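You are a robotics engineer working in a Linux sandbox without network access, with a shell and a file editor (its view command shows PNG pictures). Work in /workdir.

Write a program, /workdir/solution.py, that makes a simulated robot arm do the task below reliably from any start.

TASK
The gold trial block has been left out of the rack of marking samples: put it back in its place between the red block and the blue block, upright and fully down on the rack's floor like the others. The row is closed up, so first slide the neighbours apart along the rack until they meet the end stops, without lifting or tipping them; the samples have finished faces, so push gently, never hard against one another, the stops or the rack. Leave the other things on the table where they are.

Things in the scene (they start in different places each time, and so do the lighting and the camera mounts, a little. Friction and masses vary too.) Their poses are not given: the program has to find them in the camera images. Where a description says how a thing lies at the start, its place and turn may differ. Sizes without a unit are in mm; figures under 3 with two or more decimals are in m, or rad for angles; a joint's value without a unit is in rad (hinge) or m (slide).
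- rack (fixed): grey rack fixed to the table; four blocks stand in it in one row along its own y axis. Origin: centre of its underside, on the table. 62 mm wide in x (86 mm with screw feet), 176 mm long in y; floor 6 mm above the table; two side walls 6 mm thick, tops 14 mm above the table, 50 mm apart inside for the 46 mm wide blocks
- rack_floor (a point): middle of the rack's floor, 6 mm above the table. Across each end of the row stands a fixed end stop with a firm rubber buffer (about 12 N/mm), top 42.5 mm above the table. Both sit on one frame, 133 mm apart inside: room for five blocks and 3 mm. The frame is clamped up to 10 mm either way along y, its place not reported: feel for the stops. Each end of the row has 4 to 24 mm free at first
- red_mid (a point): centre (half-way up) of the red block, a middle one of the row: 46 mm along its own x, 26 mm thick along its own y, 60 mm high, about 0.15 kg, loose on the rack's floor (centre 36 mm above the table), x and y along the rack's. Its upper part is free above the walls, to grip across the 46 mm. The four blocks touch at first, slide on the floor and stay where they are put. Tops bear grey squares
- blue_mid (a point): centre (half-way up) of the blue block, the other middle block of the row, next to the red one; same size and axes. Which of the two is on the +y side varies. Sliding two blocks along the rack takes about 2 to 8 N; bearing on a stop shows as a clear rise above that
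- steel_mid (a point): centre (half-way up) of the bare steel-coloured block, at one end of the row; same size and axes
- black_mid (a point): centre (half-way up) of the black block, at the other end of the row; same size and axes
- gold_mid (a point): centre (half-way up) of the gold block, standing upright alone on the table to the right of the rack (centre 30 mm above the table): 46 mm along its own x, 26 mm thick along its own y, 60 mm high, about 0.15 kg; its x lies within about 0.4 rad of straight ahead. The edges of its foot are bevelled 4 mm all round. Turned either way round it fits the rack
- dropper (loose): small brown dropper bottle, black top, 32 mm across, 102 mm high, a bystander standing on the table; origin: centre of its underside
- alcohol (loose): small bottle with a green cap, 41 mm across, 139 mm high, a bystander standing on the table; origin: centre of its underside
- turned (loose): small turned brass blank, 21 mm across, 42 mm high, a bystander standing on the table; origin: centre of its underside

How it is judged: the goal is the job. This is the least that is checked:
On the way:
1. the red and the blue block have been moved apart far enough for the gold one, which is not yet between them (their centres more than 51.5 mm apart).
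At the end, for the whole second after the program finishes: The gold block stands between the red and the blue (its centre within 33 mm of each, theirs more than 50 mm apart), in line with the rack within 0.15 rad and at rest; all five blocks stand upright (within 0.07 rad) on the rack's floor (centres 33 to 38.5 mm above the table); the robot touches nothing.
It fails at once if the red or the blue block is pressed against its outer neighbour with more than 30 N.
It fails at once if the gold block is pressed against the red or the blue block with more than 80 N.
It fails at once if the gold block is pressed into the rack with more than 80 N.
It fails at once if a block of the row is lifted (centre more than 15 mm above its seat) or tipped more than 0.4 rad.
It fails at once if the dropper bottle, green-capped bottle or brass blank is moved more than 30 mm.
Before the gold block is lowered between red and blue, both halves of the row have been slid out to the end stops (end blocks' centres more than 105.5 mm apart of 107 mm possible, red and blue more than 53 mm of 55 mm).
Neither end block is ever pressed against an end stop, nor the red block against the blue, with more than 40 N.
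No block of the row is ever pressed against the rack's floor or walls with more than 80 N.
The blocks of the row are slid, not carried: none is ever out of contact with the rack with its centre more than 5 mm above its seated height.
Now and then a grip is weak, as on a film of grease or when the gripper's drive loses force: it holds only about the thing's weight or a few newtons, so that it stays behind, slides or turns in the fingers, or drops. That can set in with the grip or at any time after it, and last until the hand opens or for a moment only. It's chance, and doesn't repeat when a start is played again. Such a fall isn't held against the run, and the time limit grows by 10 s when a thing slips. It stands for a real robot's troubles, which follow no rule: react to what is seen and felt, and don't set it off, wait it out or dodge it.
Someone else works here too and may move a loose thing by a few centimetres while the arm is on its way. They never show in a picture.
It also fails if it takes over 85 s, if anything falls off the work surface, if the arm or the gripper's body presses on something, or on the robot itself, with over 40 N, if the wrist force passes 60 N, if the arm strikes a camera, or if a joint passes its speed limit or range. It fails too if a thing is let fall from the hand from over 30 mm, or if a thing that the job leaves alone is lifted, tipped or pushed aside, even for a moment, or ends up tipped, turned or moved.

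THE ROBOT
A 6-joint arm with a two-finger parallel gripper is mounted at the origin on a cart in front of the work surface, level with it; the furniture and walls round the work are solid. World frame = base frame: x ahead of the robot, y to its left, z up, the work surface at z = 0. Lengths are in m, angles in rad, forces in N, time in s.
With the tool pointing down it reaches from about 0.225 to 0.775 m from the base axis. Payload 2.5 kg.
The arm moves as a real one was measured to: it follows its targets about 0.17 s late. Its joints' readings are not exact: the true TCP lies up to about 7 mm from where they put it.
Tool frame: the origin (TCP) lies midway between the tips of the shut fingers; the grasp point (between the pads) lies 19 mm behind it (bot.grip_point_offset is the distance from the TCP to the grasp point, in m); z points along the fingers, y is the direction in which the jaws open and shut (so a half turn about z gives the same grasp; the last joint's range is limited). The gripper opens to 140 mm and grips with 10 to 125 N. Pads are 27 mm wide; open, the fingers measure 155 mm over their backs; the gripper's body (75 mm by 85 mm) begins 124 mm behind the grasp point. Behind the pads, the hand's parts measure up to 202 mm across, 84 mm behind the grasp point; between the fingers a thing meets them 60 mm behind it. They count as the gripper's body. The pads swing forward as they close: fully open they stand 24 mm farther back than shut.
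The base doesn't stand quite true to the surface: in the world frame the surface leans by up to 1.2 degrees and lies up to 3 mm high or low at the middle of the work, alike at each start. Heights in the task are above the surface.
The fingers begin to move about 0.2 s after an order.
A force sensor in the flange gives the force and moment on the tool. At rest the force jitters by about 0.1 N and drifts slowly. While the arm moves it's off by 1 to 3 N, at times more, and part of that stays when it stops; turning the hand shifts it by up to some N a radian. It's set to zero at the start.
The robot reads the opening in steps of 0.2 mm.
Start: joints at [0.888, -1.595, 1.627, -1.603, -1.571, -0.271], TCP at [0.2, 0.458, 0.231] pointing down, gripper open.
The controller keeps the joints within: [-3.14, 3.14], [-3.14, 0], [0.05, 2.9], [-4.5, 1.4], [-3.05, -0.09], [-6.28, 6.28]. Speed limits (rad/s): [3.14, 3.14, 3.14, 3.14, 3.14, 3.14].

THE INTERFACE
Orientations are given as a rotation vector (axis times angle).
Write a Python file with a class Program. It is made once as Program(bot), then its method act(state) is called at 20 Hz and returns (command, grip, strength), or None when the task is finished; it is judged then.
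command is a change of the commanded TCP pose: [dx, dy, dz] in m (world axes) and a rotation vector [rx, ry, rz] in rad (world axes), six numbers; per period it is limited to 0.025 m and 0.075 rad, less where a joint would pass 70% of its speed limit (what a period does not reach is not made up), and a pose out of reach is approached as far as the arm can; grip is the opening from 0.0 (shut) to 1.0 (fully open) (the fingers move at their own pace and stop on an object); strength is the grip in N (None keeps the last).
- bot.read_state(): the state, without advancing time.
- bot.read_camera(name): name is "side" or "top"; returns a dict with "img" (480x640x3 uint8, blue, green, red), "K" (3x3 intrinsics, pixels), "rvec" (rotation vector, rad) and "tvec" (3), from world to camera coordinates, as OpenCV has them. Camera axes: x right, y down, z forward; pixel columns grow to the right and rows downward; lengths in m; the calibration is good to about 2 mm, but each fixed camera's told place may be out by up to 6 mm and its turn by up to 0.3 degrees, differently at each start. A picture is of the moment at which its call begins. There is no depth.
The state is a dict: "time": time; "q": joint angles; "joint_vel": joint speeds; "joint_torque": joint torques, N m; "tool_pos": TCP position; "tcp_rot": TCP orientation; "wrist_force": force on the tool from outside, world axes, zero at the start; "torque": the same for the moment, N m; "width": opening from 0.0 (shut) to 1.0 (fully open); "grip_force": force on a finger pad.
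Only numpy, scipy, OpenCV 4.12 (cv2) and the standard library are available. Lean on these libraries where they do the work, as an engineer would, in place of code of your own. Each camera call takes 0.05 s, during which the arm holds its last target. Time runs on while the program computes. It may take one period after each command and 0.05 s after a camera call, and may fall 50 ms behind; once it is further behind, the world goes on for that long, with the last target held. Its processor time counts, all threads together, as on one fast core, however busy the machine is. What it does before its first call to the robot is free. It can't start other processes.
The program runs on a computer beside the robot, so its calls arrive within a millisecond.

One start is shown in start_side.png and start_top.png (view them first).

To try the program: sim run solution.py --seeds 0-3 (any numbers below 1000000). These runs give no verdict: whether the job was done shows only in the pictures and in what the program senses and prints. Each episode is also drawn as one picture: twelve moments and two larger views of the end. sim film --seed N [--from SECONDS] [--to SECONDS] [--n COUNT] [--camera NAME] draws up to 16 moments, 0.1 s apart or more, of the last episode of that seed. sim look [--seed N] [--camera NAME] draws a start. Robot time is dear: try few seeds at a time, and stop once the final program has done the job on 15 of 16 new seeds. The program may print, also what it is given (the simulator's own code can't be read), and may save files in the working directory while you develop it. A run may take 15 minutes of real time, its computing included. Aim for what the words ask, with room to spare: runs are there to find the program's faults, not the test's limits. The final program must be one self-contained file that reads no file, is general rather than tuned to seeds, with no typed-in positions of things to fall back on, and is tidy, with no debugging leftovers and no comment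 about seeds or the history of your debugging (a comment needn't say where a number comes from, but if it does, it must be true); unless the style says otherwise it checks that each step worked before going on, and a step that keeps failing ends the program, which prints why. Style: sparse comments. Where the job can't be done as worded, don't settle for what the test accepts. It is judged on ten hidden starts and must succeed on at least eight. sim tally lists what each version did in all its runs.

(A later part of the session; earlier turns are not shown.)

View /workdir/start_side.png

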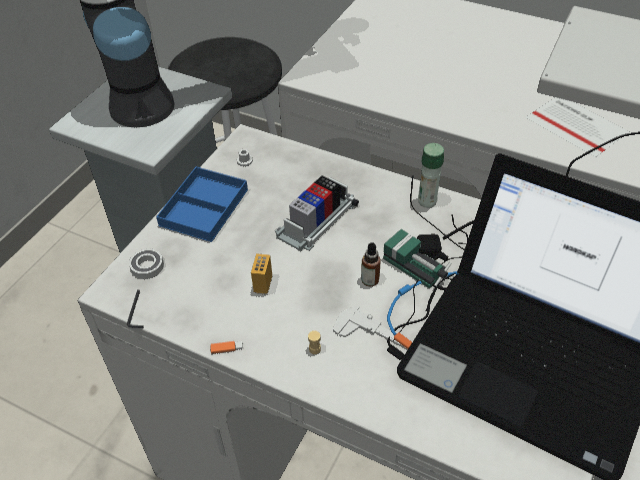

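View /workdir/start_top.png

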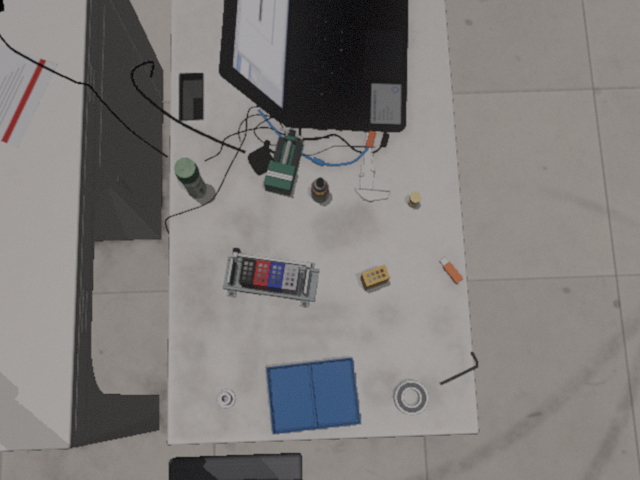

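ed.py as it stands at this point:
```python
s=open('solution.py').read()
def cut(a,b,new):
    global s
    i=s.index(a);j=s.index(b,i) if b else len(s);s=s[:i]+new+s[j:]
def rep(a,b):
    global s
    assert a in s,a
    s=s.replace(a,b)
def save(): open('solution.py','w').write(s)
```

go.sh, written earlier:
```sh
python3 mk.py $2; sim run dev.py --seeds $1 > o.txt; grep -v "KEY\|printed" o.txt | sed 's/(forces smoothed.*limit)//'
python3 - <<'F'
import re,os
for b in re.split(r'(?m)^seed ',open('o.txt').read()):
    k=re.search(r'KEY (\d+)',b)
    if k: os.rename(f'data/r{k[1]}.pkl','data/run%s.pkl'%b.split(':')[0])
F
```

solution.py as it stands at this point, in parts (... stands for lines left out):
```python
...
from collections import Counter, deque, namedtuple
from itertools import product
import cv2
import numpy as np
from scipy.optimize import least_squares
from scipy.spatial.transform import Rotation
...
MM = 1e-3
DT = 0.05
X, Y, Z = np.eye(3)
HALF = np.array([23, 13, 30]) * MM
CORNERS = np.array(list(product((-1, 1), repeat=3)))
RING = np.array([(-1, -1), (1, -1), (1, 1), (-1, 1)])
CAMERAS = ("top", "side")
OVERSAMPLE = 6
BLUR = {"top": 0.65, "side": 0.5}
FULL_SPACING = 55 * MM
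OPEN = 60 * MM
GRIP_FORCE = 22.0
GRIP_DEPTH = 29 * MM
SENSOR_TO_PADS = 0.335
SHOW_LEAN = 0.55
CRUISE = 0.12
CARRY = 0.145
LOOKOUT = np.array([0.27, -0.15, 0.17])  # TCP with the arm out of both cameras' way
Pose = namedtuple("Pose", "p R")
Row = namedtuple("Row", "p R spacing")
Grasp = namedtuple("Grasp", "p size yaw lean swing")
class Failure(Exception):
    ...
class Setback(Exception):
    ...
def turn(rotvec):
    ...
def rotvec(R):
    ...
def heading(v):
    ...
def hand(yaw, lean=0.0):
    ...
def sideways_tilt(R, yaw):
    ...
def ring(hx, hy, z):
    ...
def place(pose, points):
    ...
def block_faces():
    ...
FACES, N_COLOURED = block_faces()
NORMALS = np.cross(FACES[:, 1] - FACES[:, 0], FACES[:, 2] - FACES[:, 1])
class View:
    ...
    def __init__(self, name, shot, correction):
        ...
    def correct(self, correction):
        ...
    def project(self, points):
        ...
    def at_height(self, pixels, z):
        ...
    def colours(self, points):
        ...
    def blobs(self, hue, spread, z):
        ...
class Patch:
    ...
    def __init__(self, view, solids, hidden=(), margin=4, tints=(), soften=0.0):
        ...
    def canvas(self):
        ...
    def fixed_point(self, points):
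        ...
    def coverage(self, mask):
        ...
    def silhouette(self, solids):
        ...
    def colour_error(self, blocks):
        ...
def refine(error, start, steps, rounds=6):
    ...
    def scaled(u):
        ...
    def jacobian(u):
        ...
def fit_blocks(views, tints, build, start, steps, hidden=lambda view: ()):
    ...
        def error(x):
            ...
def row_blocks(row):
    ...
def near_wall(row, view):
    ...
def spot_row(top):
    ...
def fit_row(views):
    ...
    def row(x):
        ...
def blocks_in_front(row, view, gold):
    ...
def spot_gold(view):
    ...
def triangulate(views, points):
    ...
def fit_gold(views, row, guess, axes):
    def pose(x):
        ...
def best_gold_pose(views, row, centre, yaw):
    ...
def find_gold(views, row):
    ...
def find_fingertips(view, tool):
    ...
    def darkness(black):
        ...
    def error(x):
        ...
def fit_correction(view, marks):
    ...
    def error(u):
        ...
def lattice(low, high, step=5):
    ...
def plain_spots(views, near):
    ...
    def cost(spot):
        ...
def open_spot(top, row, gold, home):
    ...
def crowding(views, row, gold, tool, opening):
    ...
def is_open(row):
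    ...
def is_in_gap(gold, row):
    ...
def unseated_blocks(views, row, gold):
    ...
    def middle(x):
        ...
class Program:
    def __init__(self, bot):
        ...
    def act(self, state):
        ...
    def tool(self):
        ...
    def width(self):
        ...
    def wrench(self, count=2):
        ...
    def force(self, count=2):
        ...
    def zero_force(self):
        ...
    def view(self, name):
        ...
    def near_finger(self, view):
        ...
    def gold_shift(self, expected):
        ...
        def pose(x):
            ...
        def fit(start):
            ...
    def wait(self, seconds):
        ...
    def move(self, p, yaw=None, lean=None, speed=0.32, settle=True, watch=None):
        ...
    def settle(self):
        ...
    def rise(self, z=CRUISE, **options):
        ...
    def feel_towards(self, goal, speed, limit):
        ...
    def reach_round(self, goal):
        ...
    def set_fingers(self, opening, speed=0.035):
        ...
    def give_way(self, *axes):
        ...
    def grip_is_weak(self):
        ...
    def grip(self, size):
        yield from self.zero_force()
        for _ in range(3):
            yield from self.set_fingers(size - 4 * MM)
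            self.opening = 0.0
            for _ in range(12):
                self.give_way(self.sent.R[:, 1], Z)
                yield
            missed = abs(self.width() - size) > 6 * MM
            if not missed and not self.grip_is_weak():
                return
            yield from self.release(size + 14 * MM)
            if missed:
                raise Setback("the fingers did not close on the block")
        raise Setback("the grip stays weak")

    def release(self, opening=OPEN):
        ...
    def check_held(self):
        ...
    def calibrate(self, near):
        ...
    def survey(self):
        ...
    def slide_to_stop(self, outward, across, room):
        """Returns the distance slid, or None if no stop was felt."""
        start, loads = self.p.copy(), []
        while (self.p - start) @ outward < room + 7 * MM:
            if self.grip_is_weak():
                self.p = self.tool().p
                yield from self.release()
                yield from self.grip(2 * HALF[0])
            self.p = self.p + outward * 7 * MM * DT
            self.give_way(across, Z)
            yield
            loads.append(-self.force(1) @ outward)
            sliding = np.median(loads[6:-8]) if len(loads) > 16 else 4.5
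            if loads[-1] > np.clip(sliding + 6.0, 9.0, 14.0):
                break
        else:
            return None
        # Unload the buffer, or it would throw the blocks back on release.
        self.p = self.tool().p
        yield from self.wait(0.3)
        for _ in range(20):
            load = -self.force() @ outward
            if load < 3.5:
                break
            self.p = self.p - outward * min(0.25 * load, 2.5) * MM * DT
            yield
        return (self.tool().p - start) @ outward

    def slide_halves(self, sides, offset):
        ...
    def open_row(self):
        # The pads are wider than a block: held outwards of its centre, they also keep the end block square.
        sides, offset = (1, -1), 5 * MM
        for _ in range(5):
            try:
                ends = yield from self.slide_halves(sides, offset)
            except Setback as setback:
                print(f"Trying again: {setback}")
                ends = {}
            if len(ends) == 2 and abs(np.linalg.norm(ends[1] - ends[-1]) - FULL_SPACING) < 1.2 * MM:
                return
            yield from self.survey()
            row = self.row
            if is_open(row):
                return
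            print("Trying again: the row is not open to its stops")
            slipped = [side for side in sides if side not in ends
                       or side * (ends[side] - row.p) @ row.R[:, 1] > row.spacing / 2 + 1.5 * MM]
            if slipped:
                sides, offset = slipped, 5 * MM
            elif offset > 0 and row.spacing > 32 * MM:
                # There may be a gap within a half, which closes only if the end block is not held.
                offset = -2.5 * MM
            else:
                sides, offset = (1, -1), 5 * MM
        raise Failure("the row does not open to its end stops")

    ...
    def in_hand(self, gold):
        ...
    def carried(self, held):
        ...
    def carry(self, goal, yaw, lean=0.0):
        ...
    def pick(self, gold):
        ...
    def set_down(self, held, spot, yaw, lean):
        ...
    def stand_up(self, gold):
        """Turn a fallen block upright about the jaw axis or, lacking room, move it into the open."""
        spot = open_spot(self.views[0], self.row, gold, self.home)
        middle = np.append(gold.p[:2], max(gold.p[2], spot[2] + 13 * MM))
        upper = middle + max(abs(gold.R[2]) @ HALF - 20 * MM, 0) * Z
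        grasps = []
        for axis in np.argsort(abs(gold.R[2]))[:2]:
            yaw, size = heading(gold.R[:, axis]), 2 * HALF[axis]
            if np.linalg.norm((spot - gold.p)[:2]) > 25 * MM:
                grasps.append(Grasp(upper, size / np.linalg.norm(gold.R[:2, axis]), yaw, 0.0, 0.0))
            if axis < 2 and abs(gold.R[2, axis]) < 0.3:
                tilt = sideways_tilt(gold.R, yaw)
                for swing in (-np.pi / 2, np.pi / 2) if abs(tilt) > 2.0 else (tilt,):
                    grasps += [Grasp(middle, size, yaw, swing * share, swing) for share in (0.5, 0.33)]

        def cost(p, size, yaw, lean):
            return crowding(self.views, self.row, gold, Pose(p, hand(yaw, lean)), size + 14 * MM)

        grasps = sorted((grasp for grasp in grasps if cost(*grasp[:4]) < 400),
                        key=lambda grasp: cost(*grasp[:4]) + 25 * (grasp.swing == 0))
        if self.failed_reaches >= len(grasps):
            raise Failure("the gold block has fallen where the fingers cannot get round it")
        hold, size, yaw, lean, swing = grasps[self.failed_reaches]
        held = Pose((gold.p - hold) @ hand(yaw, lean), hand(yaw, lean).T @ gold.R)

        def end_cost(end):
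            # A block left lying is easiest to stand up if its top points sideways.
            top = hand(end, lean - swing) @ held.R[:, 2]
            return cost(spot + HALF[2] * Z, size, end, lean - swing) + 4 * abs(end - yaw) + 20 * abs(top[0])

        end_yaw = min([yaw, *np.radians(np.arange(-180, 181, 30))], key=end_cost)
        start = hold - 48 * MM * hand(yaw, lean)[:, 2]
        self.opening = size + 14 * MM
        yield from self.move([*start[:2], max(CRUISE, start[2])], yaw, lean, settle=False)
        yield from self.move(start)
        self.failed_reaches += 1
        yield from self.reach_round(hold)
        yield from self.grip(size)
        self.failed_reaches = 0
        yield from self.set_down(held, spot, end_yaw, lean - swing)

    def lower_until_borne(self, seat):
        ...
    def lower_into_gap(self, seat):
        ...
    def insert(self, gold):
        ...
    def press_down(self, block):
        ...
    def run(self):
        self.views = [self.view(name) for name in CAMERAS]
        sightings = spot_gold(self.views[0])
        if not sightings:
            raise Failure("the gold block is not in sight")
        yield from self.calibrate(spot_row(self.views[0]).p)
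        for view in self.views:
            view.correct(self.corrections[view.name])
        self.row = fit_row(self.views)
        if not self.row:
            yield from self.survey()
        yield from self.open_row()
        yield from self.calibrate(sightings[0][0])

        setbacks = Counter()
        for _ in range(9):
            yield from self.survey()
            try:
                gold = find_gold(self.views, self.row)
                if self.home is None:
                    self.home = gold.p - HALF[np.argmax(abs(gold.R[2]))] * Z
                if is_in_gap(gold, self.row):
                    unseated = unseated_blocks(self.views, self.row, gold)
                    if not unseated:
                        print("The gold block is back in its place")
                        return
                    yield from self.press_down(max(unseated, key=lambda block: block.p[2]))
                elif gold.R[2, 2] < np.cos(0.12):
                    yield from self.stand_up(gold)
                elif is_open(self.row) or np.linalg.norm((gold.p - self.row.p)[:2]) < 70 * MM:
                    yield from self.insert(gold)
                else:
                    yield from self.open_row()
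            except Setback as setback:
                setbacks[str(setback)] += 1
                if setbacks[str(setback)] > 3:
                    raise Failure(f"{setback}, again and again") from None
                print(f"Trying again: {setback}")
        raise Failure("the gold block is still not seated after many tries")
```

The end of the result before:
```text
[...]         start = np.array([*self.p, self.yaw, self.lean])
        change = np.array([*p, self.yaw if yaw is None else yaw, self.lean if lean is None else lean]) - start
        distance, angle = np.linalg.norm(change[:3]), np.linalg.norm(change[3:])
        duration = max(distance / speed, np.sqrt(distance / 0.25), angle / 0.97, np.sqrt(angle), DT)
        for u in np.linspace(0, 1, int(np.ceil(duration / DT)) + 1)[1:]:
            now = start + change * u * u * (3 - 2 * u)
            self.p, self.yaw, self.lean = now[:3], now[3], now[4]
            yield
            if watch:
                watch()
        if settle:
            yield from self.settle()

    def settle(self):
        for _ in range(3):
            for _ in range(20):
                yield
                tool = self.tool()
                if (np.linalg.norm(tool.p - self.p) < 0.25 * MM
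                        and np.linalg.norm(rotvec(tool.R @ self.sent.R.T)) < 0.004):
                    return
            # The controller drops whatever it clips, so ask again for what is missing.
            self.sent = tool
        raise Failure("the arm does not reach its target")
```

```bash
cd /workdir; sim run solution.py --seeds 1000-1007 | sed 's/(forces smoothed.*limit)//' | grep -v printed:
```

```text
seed 1000: ran (46.4 s, 2.05 s of it while the program computed)
  peaks : {'wrist_N': 13.11, 'joint_speed': 0.54}; upsets: ['gold was moved 30 mm at 2.3 s']
    The gold block is back in its place
seed 1001: ran (46.48 s, 0.88 s of it while the program computed)
  peaks : {'wrist_N': 15.76, 'joint_speed': 0.53}; upsets: ['gold was moved 31 mm at 21.9 s']
    The gold block is back in its place
seed 1002: ran (46.01 s, 0.81 s of it while the program computed)
  peaks : {'wrist_N': 13.83, 'joint_speed': 0.56}
    The gold block is back in its place
seed 1003: ran (47.46 s, 1.11 s of it while the program computed)
  peaks : {'wrist_N': 15.85, 'joint_speed': 0.49}; upsets: ['gold was moved 34 mm at 2.6 s']
    The gold block is back in its place
seed 1004: ran (45.38 s, 0.82 s of it while the program computed)
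  peaks : {'wrist_N': 16.71, 'joint_speed': 0.43}; upsets: ['gold was moved 32 mm at 2.9 s']
    The gold block is back in its place
seed 1005: ran (52.61 s, 0.96 s of it while the program computed)
  peaks : {'wrist_N': 11.9, 'joint_speed': 0.59}
    The gold block is back in its place
seed 1006: ran (48.16 s, 0.86 s of it while the program computed)
  peaks : {'wrist_N': 11.75, 'joint_speed': 0.52}; upsets: ['gold was moved 27 mm at 3.2 s']
    The gold block is back in its place
seed 1007: ran (50.29 s, 2.14 s of it while the program computed)
  peaks : {'wrist_N': 14.52, 'joint_speed': 0.53}; upsets: ['gold was moved 19 mm at 2.9 s']
    The gold block is back in its place
seed 1000 drawn, picture: /workdir/pics/film_84_1000.png
seed 1001 drawn, picture: /workdir/pics/film_84_1001.png
seed 1002 drawn, picture: /workdir/pics/film_84_1002.png
seed 1003 drawn, picture: /workdir/pics/film_84_1003.png
seed 1004 drawn, picture: /workdir/pics/film_84_1004.png
seed 1005 drawn, picture: /workdir/pics/film_84_1005.png
seed 1006 drawn, picture: /workdir/pics/film_84_1006.png
seed 1007 drawn, picture: /workdir/pics/film_84_1007.png
8 run
```

```bash
cd /workdir; sim run solution.py --seeds 1008-1015 | sed 's/(forces smoothed.*limit)//' | grep -v "printed:\|drawn"; python3 - <<'E'
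import cv2,glob,numpy as np
r=[]
for k in range(1000,1016):
    im=cv2.imread(glob.glob(f'pics/film_*_{k}.png')[0])[780:1030,800:1080]
    im=cv2.resize(im,None,fx=1.75,fy=1.75,interpolation=2);cv2.putText(im,str(k),(5,25),0,.8,(0,0,255),2);r.append(im)
cv2.imwrite('a.png',np.vstack([np.hstack(r[i:i+4]) for i in range(0,16,4)]))
E
```

View /workdir/a.png

```text
seed 1008: ran (45.54 s, 0.94 s of it while the program computed)
  peaks : {'wrist_N': 15.88, 'joint_speed': 0.5}; upsets: ['gold was moved 19 mm at 3.0 s']
    The gold block is back in its place
seed 1009: ran (46.26 s, 0.66 s of it while the program computed)
  peaks : {'wrist_N': 15.2, 'joint_speed': 0.5}; upsets: ['gold was moved 32 mm at 21.2 s']
    The gold block is back in its place
seed 1010: ran (46.88 s, 0.98 s of it while the program computed)
  peaks : {'wrist_N': 11.85, 'joint_speed': 0.5}
    The gold block is back in its place
seed 1011: ran (46.11 s, 1.01 s of it while the program computed)
  peaks : {'wrist_N': 13.62, 'joint_speed': 0.49}; upsets: ['gold was moved 32 mm at 21.3 s']
    The gold block is back in its place
seed 1012: ran (45.97 s, 0.87 s of it while the program computed)
  peaks : {'wrist_N': 14.09, 'joint_speed': 0.49}
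    The gold block is back in its place
seed 1013: ran (45.97 s, 0.87 s of it while the program computed)
  peaks : {'wrist_N': 13.51, 'joint_speed': 0.53}; upsets: ['gold was moved 30 mm at 3.2 s']
    The gold block is back in its place
seed 1014: ran (50.55 s, 1.15 s of it while the program computed)
  peaks : {'wrist_N': 17.12, 'joint_speed': 0.51}
    The gold block is back in its place
seed 1015: ran (45.71 s, 0.91 s of it while the program computed)
  peaks : {'wrist_N': 14.69, 'joint_speed': 0.53}; upsets: ['gold was moved 29 mm at 2.9 s']
    The gold block is back in its place
8 run
```

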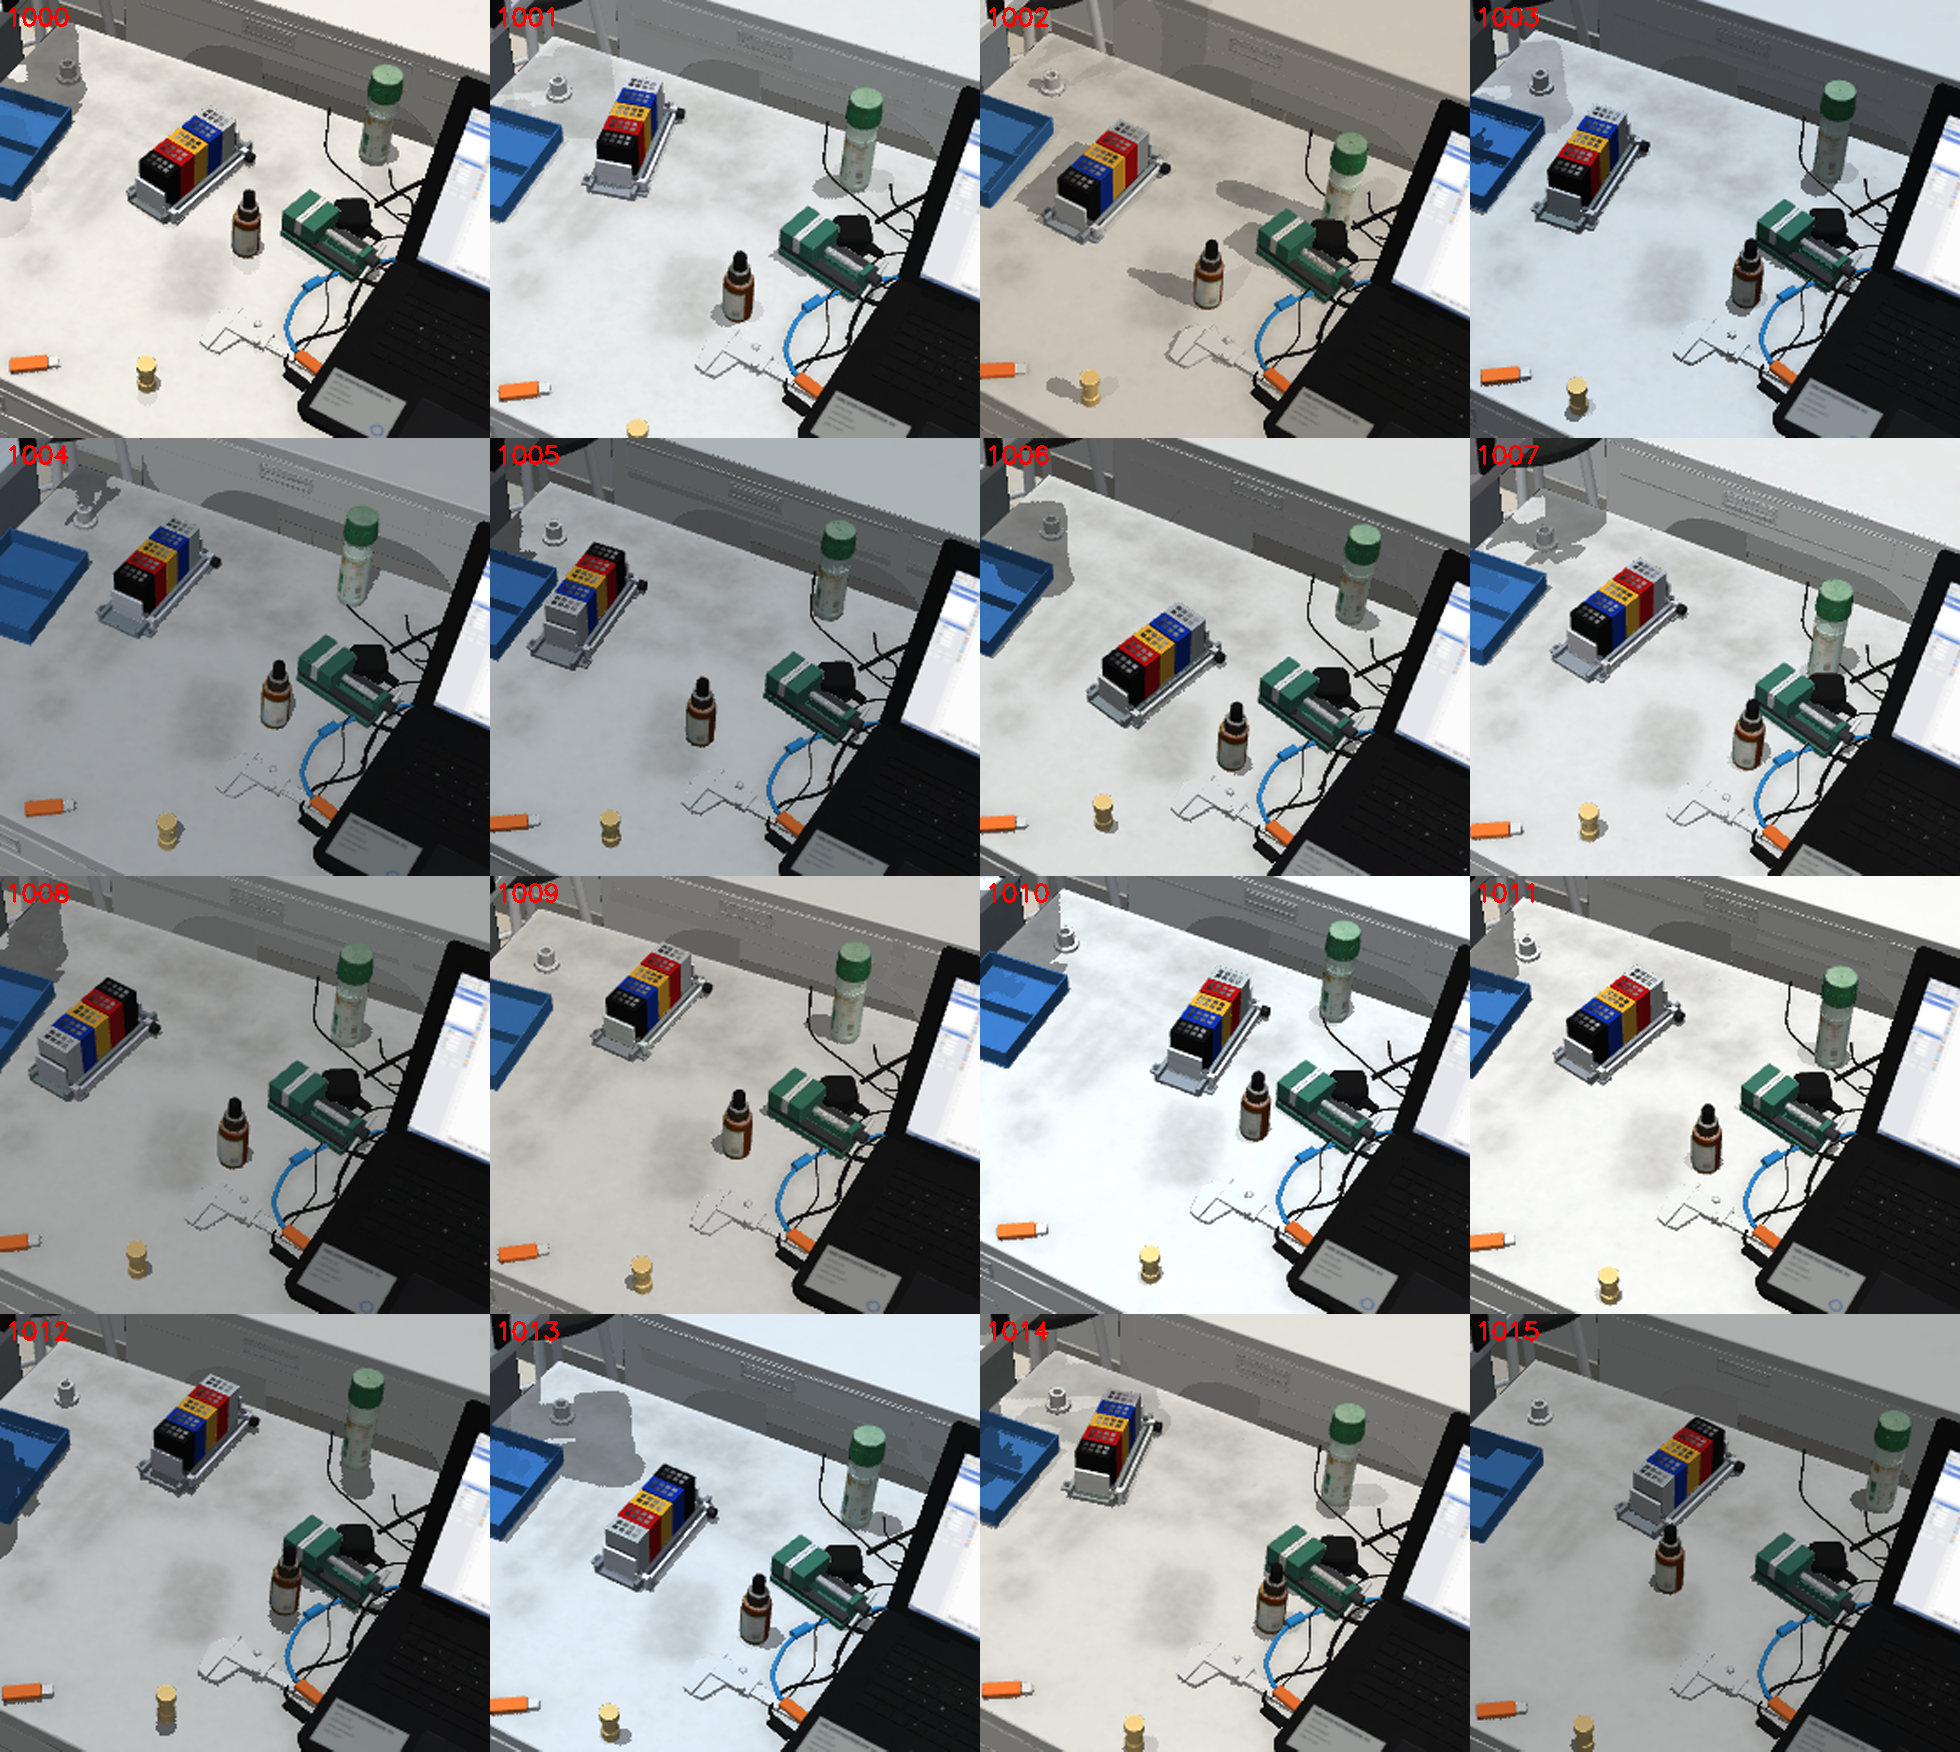

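```bash
cd /workdir; OPENBLAS_NUM_THREADS=1 python3 - <<'E'
import pickle
from solution import *
class Bot:
    def __init__(s,st): s.st=dict(st)
    def read_state(s): return s.st
for k in (12,13,14,15,20):
    L,S=pickle.load(open(f'data/drop{k}.pkl','rb'))
    look=[x for x in S if x[3]['time']>20 and x[3]['tool_pos'][0]<.3]
    V0=[View(*x[:3]) for x in look[:2]];late=[x for x in look if x[3]['time']>33][:2]
    b=Bot(late[0][3]);P=Program(b);P.views=[View(*x[:3]) for x in late];P.row=fit_row(P.views)
    P.home=find_gold(V0,fit_row(V0)).p-.03*Z;g=find_gold(P.views,P.row)
    grip=P.grip;size=[0]
    def gr(s): size[0]=s;print(' grip',round(s,3),P.p.round(3),round(P.yaw,2),round(P.lean,2));return grip(s)
    P.grip=gr
    for job in (P.stand_up(g),P.press_down(row_blocks(P.row)[0][0])):
        P.job=job;n=0
        while P.act(b.st) is not None:
            n+=1;b.st.update(tool_pos=P.sent.p,tcp_rot=rotvec(P.sent.R),width=max(P.opening,size[0])/.14,grip_force=22)
        print(k,g.p.round(3),n*.05)
E
sim tally | tail -8; grep -c "DBG\|seed\|open(.*['\"]" solution.py; mkdir -p dev; mv cap.py dbg_solution.py dev.py ed.py go.sh lg.py mk.py o.txt p?.py sv.py t?.py v.py vis.py x?.py [abc].png data dev/; ls
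```

```text
 grip 0.06 [ 0.65  -0.256  0.028] 0.82 0.0
12 [ 0.65  -0.256  0.025] 12.450000000000001
Pressing down a block that stands proud
12 [ 0.65  -0.256  0.025] 4.5
Stopped: the gold block has fallen where the fingers cannot get round it
13 [ 0.46  -0.365  0.011] 0.0
Pressing down a block that stands proud
13 [ 0.46  -0.365  0.011] 3.8000000000000003
 grip 0.046 [ 0.62  -0.363  0.015] 1.53 0.52
14 [ 0.62  -0.363  0.014] 14.9
Pressing down a block that stands proud
14 [ 0.62  -0.363  0.014] 4.05
 grip 0.026 [ 0.49  -0.373  0.022] 1.53 0.52
15 [ 0.49  -0.373  0.022] 14.8
Pressing down a block that stands proud
15 [ 0.49  -0.373  0.022] 3.85
 grip 0.062 [ 0.488 -0.144  0.044] 0.01 0.0
20 [ 0.488 -0.144  0.034] 12.600000000000001
Pressing down a block that stands proud
20 [ 0.488 -0.144  0.034] 4.3500000000000005
version 9, dev.py: 4 runs, on seeds 0-3; peak wrist force 14 N, highest fall 0 mm, largest shift of a thing to be left alone 0 mm
version 10, dev.py: 8 runs, on seeds 4-11; peak wrist force 14 N, highest fall 0 mm, largest shift of a thing to be left alone 0 mm
version 11, dev.py: 4 runs, on seeds 12-15; peak wrist force 13 N, highest fall 78 mm, largest shift of a thing to be left alone 0 mm
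version 12, dev.py: 1 runs, on seeds 12; peak wrist force 11 N, highest fall 77 mm, largest shift of a thing to be left alone 14 mm
version 13, dev.py: 5 runs, on seeds 16-20; peak wrist force 27 N, highest fall 54 mm, largest shift of a thing to be left alone 0 mm
version 14, dev.py: 1 runs, on seeds 12; peak wrist force 11 N, highest fall 68 mm, largest shift of a thing to be left alone 0 mm
version 15, dev.py: 3 runs, on seeds 21-23; peak wrist force 61 N, highest fall 55 mm, largest shift of a thing to be left alone 0 mm
version 16, solution.py as it stands: 16 runs, on seeds 1000-1015; peak wrist force 17 N, highest fall 0 mm, largest shift of a thing to be left alone 0 mm
0
dev
pics
solution.py
start_side.png
start_top.png
```

```bash
cd /workdir; cat > dev/cr.py <<'E'
import pickle,sys;sys.path.insert(0,'/workdir')
import solution
from solution import *
for k in (12,13,14,15,20):
    L,S=pickle.load(open(f'dev/data/drop{k}.pkl','rb'))
    V=[View(*x[:3]) for x in S if x[3]['time']>33 and x[3]['tool_pos'][0]<.3][:2]
    row=fit_row(V);g=find_gold(V,row);o=[]
    for ax in np.argsort(abs(g.R[2]))[:2]:
        yaw=heading(g.R[:,ax])
        o+=[int(crowding(V,row,g,Pose(g.p,hand(yaw,l*sideways_tilt(g.R,yaw))),2*HALF[ax]+.014)) for l in((0,.33,.5) if ax<2 else (0,))]
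    print(k,o)
    if k==13:
        p=place(Pose(g.p,hand(0)),lattice((-80,-80,-240),(80,80,0)));t=np.ones(len(p),bool)
        for v in V: c=v.colours(p);t&=(c.max(1)<.35)|(np.ptp(c,axis=1)>.13)
        t&=p[:,2]>.08;print(t.sum(),p[t].min(0),p[t].max(0),[np.median(v.colours(p[t]),0) for v in V])
E
OPENBLAS_NUM_THREADS=1 python3 dev/cr.py
```

```text
12 [398, 1232, 1386, 272]
13 [0, 1003, 1000, 0]
2527 [ 0.37987146 -0.4448746   0.08132973] [ 0.51487146 -0.2848746   0.25132973] [array([0.58389264, 0.91156465, 1.0816326 ], dtype=float32), array([0.8125    , 0.53157896, 0.3189189 ], dtype=float32)]
14 [5, 0, 6, 0]
15 [0, 0, 4, 0]
20 [438, 246, 203, 79]
```

```bash
cd /workdir; PYTHONPATH=dev python3 - <<'E'
from ed import *
rep('''            if np.linalg.norm((spot - gold.p)[:2]) > 25 * MM:
                grasps.append(''','''            grasps.append(''')
rep("        grasps = sorted(","        detour = 25 if np.linalg.norm((spot - gold.p)[:2]) > 25 * MM else 200\n        grasps = sorted(")
rep("+ 25 * (grasp.swing == 0)","+ detour * (grasp.swing == 0)")
rep('''                raise Setback("the fingers did not close on the block")
''','''                raise Setback("the fingers did not close on the block")
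            print("Trying again: the grip is weak")
''')
rep('''            if self.grip_is_weak():
                self.p''','''            if self.grip_is_weak():
                print("Trying again: the grip weakened while sliding")
                self.p''')
rep('''                return
            yield from self.survey()
            row = self.row''','''                return
            print("The distances slid do not add up; looking at the row")
            yield from self.survey()
            row = self.row''')
save()
E
cat solution.py > dev/fumble.py; cat >> dev/fumble.py <<'E'
_Q=Program
class Program(_Q):
    t0=None
    def carry(s,*a,**k):
        if s.t0 is None: s.t0=s.state['time']+1.2
        yield from super().carry(*a,**k)
    def act(s,st):
        r=super().act(st)
        if r and s.t0 and s.t0-.2<st['time']<s.t0+.1: r=(r[0],.37,r[2])
        return r
E
f(){ sed 's/(forces smoothed.*limit)//' | grep -v "printed:\|drawn"; }
sim run dev/fumble.py --seeds 13 | f; sim run solution.py --seeds 2000-2007 | f
```

```text
seed 13: stopped at 85.00 s: out of time (85.0 s, 3.45 s of it while the program computed)
  peaks : {'wrist_N': 12.8, 'joint_speed': 0.46}; upsets: ['gold was moved 32 mm at 21.2 s']
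    Trying again: the gold block fell from the fingers
    The gold block is back in its place
1 run
seed 2000: ran (45.45 s, 0.85 s of it while the program computed)
  peaks : {'wrist_N': 15.52, 'joint_speed': 0.48}; upsets: ['gold was moved 18 mm at 3.0 s']
    The gold block is back in its place
seed 2001: ran (45.13 s, 0.82 s of it while the program computed)
  peaks : {'wrist_N': 13.67, 'joint_speed': 0.51}
    The gold block is back in its place
seed 2002: ran (45.84 s, 0.79 s of it while the program computed)
  peaks : {'wrist_N': 15.47, 'joint_speed': 0.49}
    The gold block is back in its place
seed 2003: ran (45.44 s, 0.84 s of it while the program computed)
  peaks : {'wrist_N': 17.07, 'joint_speed': 0.54}
    The gold block is back in its place
seed 2004: ran (47.23 s, 1.03 s of it while the program computed)
  peaks : {'wrist_N': 16.03, 'joint_speed': 0.5}; upsets: ['gold was moved 35 mm at 7.9 s']
    The gold block is back in its place
seed 2005: ran (48.22 s, 1.07 s of it while the program computed)
  peaks : {'wrist_N': 14.3, 'joint_speed': 0.46}; upsets: ['gold was moved 27 mm at 16.3 s']
    The distances slid do not add up; looking at the row
    The gold block is back in its place
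seed 2006: ran (50.19 s, 0.94 s of it while the program computed)
  peaks : {'wrist_N': 12.89, 'joint_speed': 0.51}; upsets: ['gold was moved 24 mm at 23.9 s']
    Trying again: the grip weakened while sliding
    The gold block is back in its place
seed 2007: ran (46.58 s, 0.88 s of it while the program computed)
  peaks : {'wrist_N': 12.83, 'joint_speed': 0.58}; upsets: ['gold was moved 34 mm at 13.7 s']
    The gold block is back in its place
8 run
```

```bash
cd /workdir; sim run solution.py --seeds 2008-2015 | sed 's/(forces smoothed.*limit)//' | grep -v "printed:\|drawn"; sim tally | tail -3; python3 - <<'E'
import cv2,glob,numpy as np
r=[]
for k in range(2000,2016):
    im=cv2.imread(glob.glob(f'pics/film_*_{k}.png')[0])[780:1030,800:1080]
    im=cv2.resize(im,None,fx=1.75,fy=1.75,interpolation=2);cv2.putText(im,str(k),(5,25),0,.8,(0,0,255),2);r.append(im)
cv2.imwrite('dev/a.png',np.vstack([np.hstack(r[i:i+4]) for i in range(0,16,4)]))
E
```

View /workdir/dev/a.png

```text
seed 2008: ran (46.67 s, 0.92 s of it while the program computed)
  peaks : {'wrist_N': 11.67, 'joint_speed': 0.49}
    The gold block is back in its place
seed 2009: ran (45.45 s, 0.75 s of it while the program computed)
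  peaks : {'wrist_N': 12.76, 'joint_speed': 0.57}; upsets: ['gold was moved 31 mm at 3.0 s']
    The gold block is back in its place
seed 2010: ran (45.69 s, 0.89 s of it while the program computed)
  peaks : {'wrist_N': 12.03, 'joint_speed': 0.47}
    The gold block is back in its place
seed 2011: ran (45.8 s, 0.75 s of it while the program computed)
  peaks : {'wrist_N': 16.15, 'joint_speed': 0.57}; upsets: ['gold was moved 30 mm at 8.6 s']
    The gold block is back in its place
seed 2012: ran (46.25 s, 0.85 s of it while the program computed)
  peaks : {'wrist_N': 11.7, 'joint_speed': 0.58}
    The gold block is back in its place
seed 2013: ran (48.74 s, 0.84 s of it while the program computed)
  peaks : {'wrist_N': 10.98, 'joint_speed': 0.47}; upsets: ['gold was moved 24 mm at 12.9 s']
    The gold block is back in its place
seed 2014: ran (46.44 s, 0.74 s of it while the program computed)
  peaks : {'wrist_N': 13.51, 'joint_speed': 0.54}; upsets: ['gold was moved 28 mm at 7.2 s']
    The gold block is back in its place
seed 2015: ran (48.91 s, 1.91 s of it while the program computed)
  peaks : {'wrist_N': 11.93, 'joint_speed': 0.56}; upsets: ['gold was moved 31 mm at 3.5 s']
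    The gold block is back in its place
8 run
version 16, solution.py: 16 runs, on seeds 1000-1015; peak wrist force 17 N, highest fall 0 mm, largest shift of a thing to be left alone 0 mm
version 17, dev/fumble.py: 1 runs, on seeds 13; peak wrist force 13 N, highest fall 79 mm, largest shift of a thing to be left alone 0 mm
version 18, solution.py as it stands: 16 runs, on seeds 2000-2015; peak wrist force 17 N, highest fall 0 mm, largest shift of a thing to be left alone 0 mm
```

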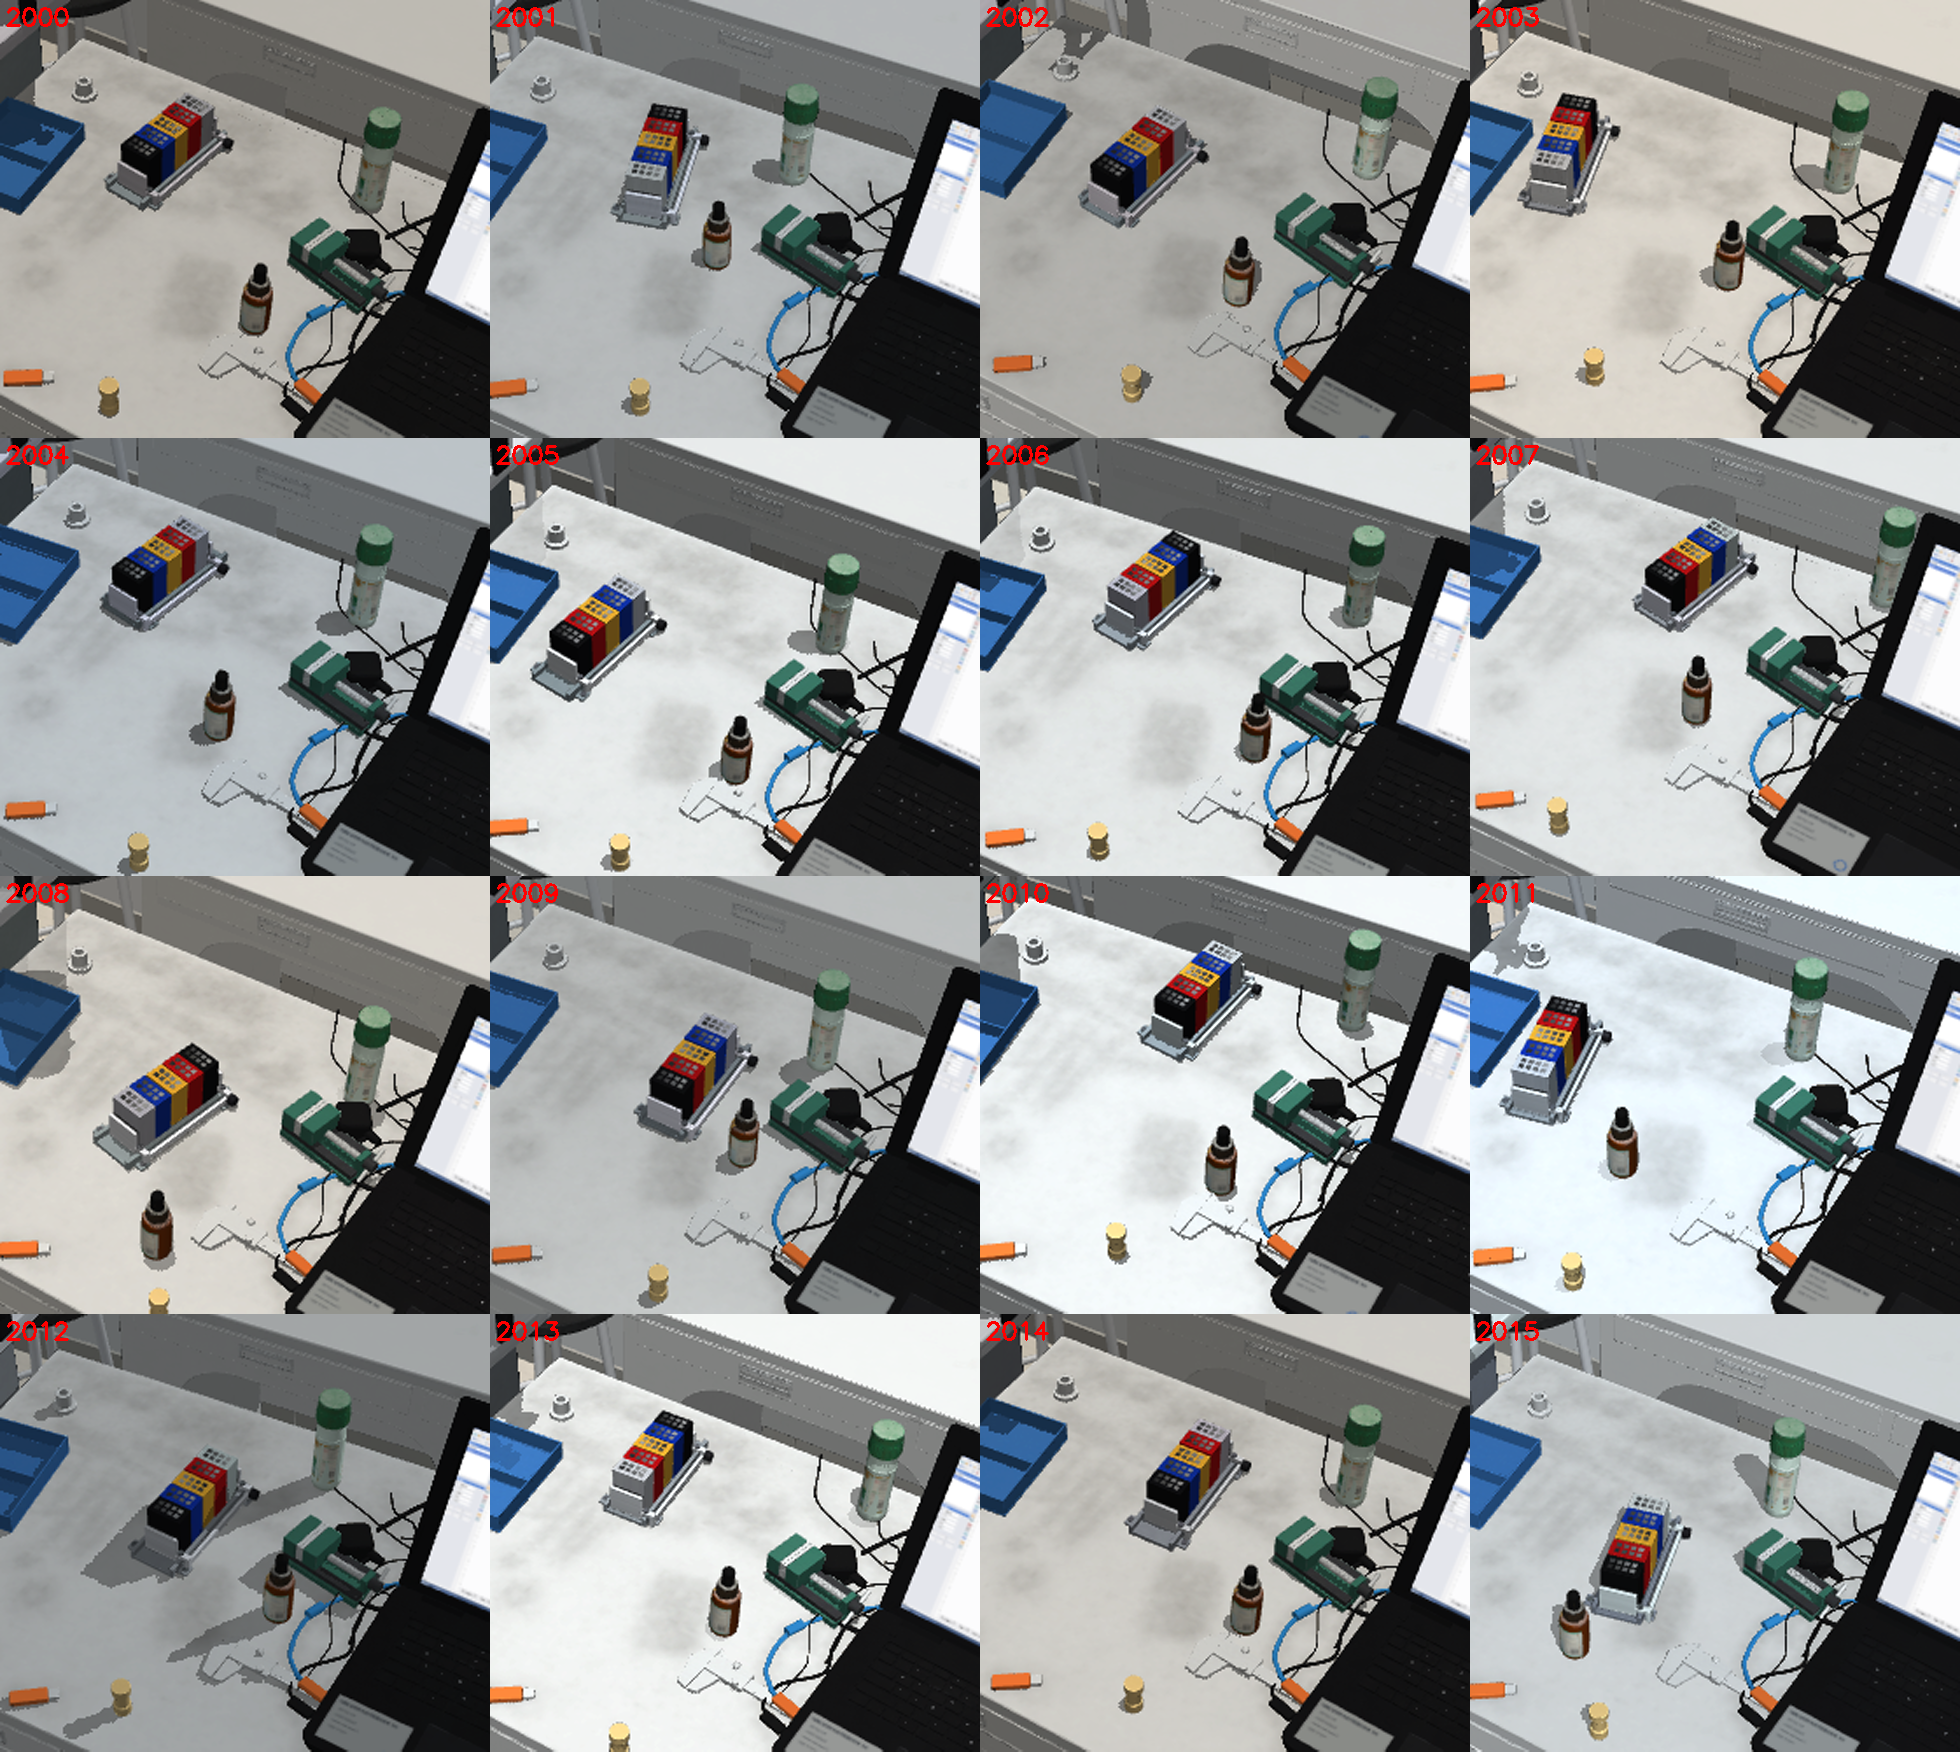

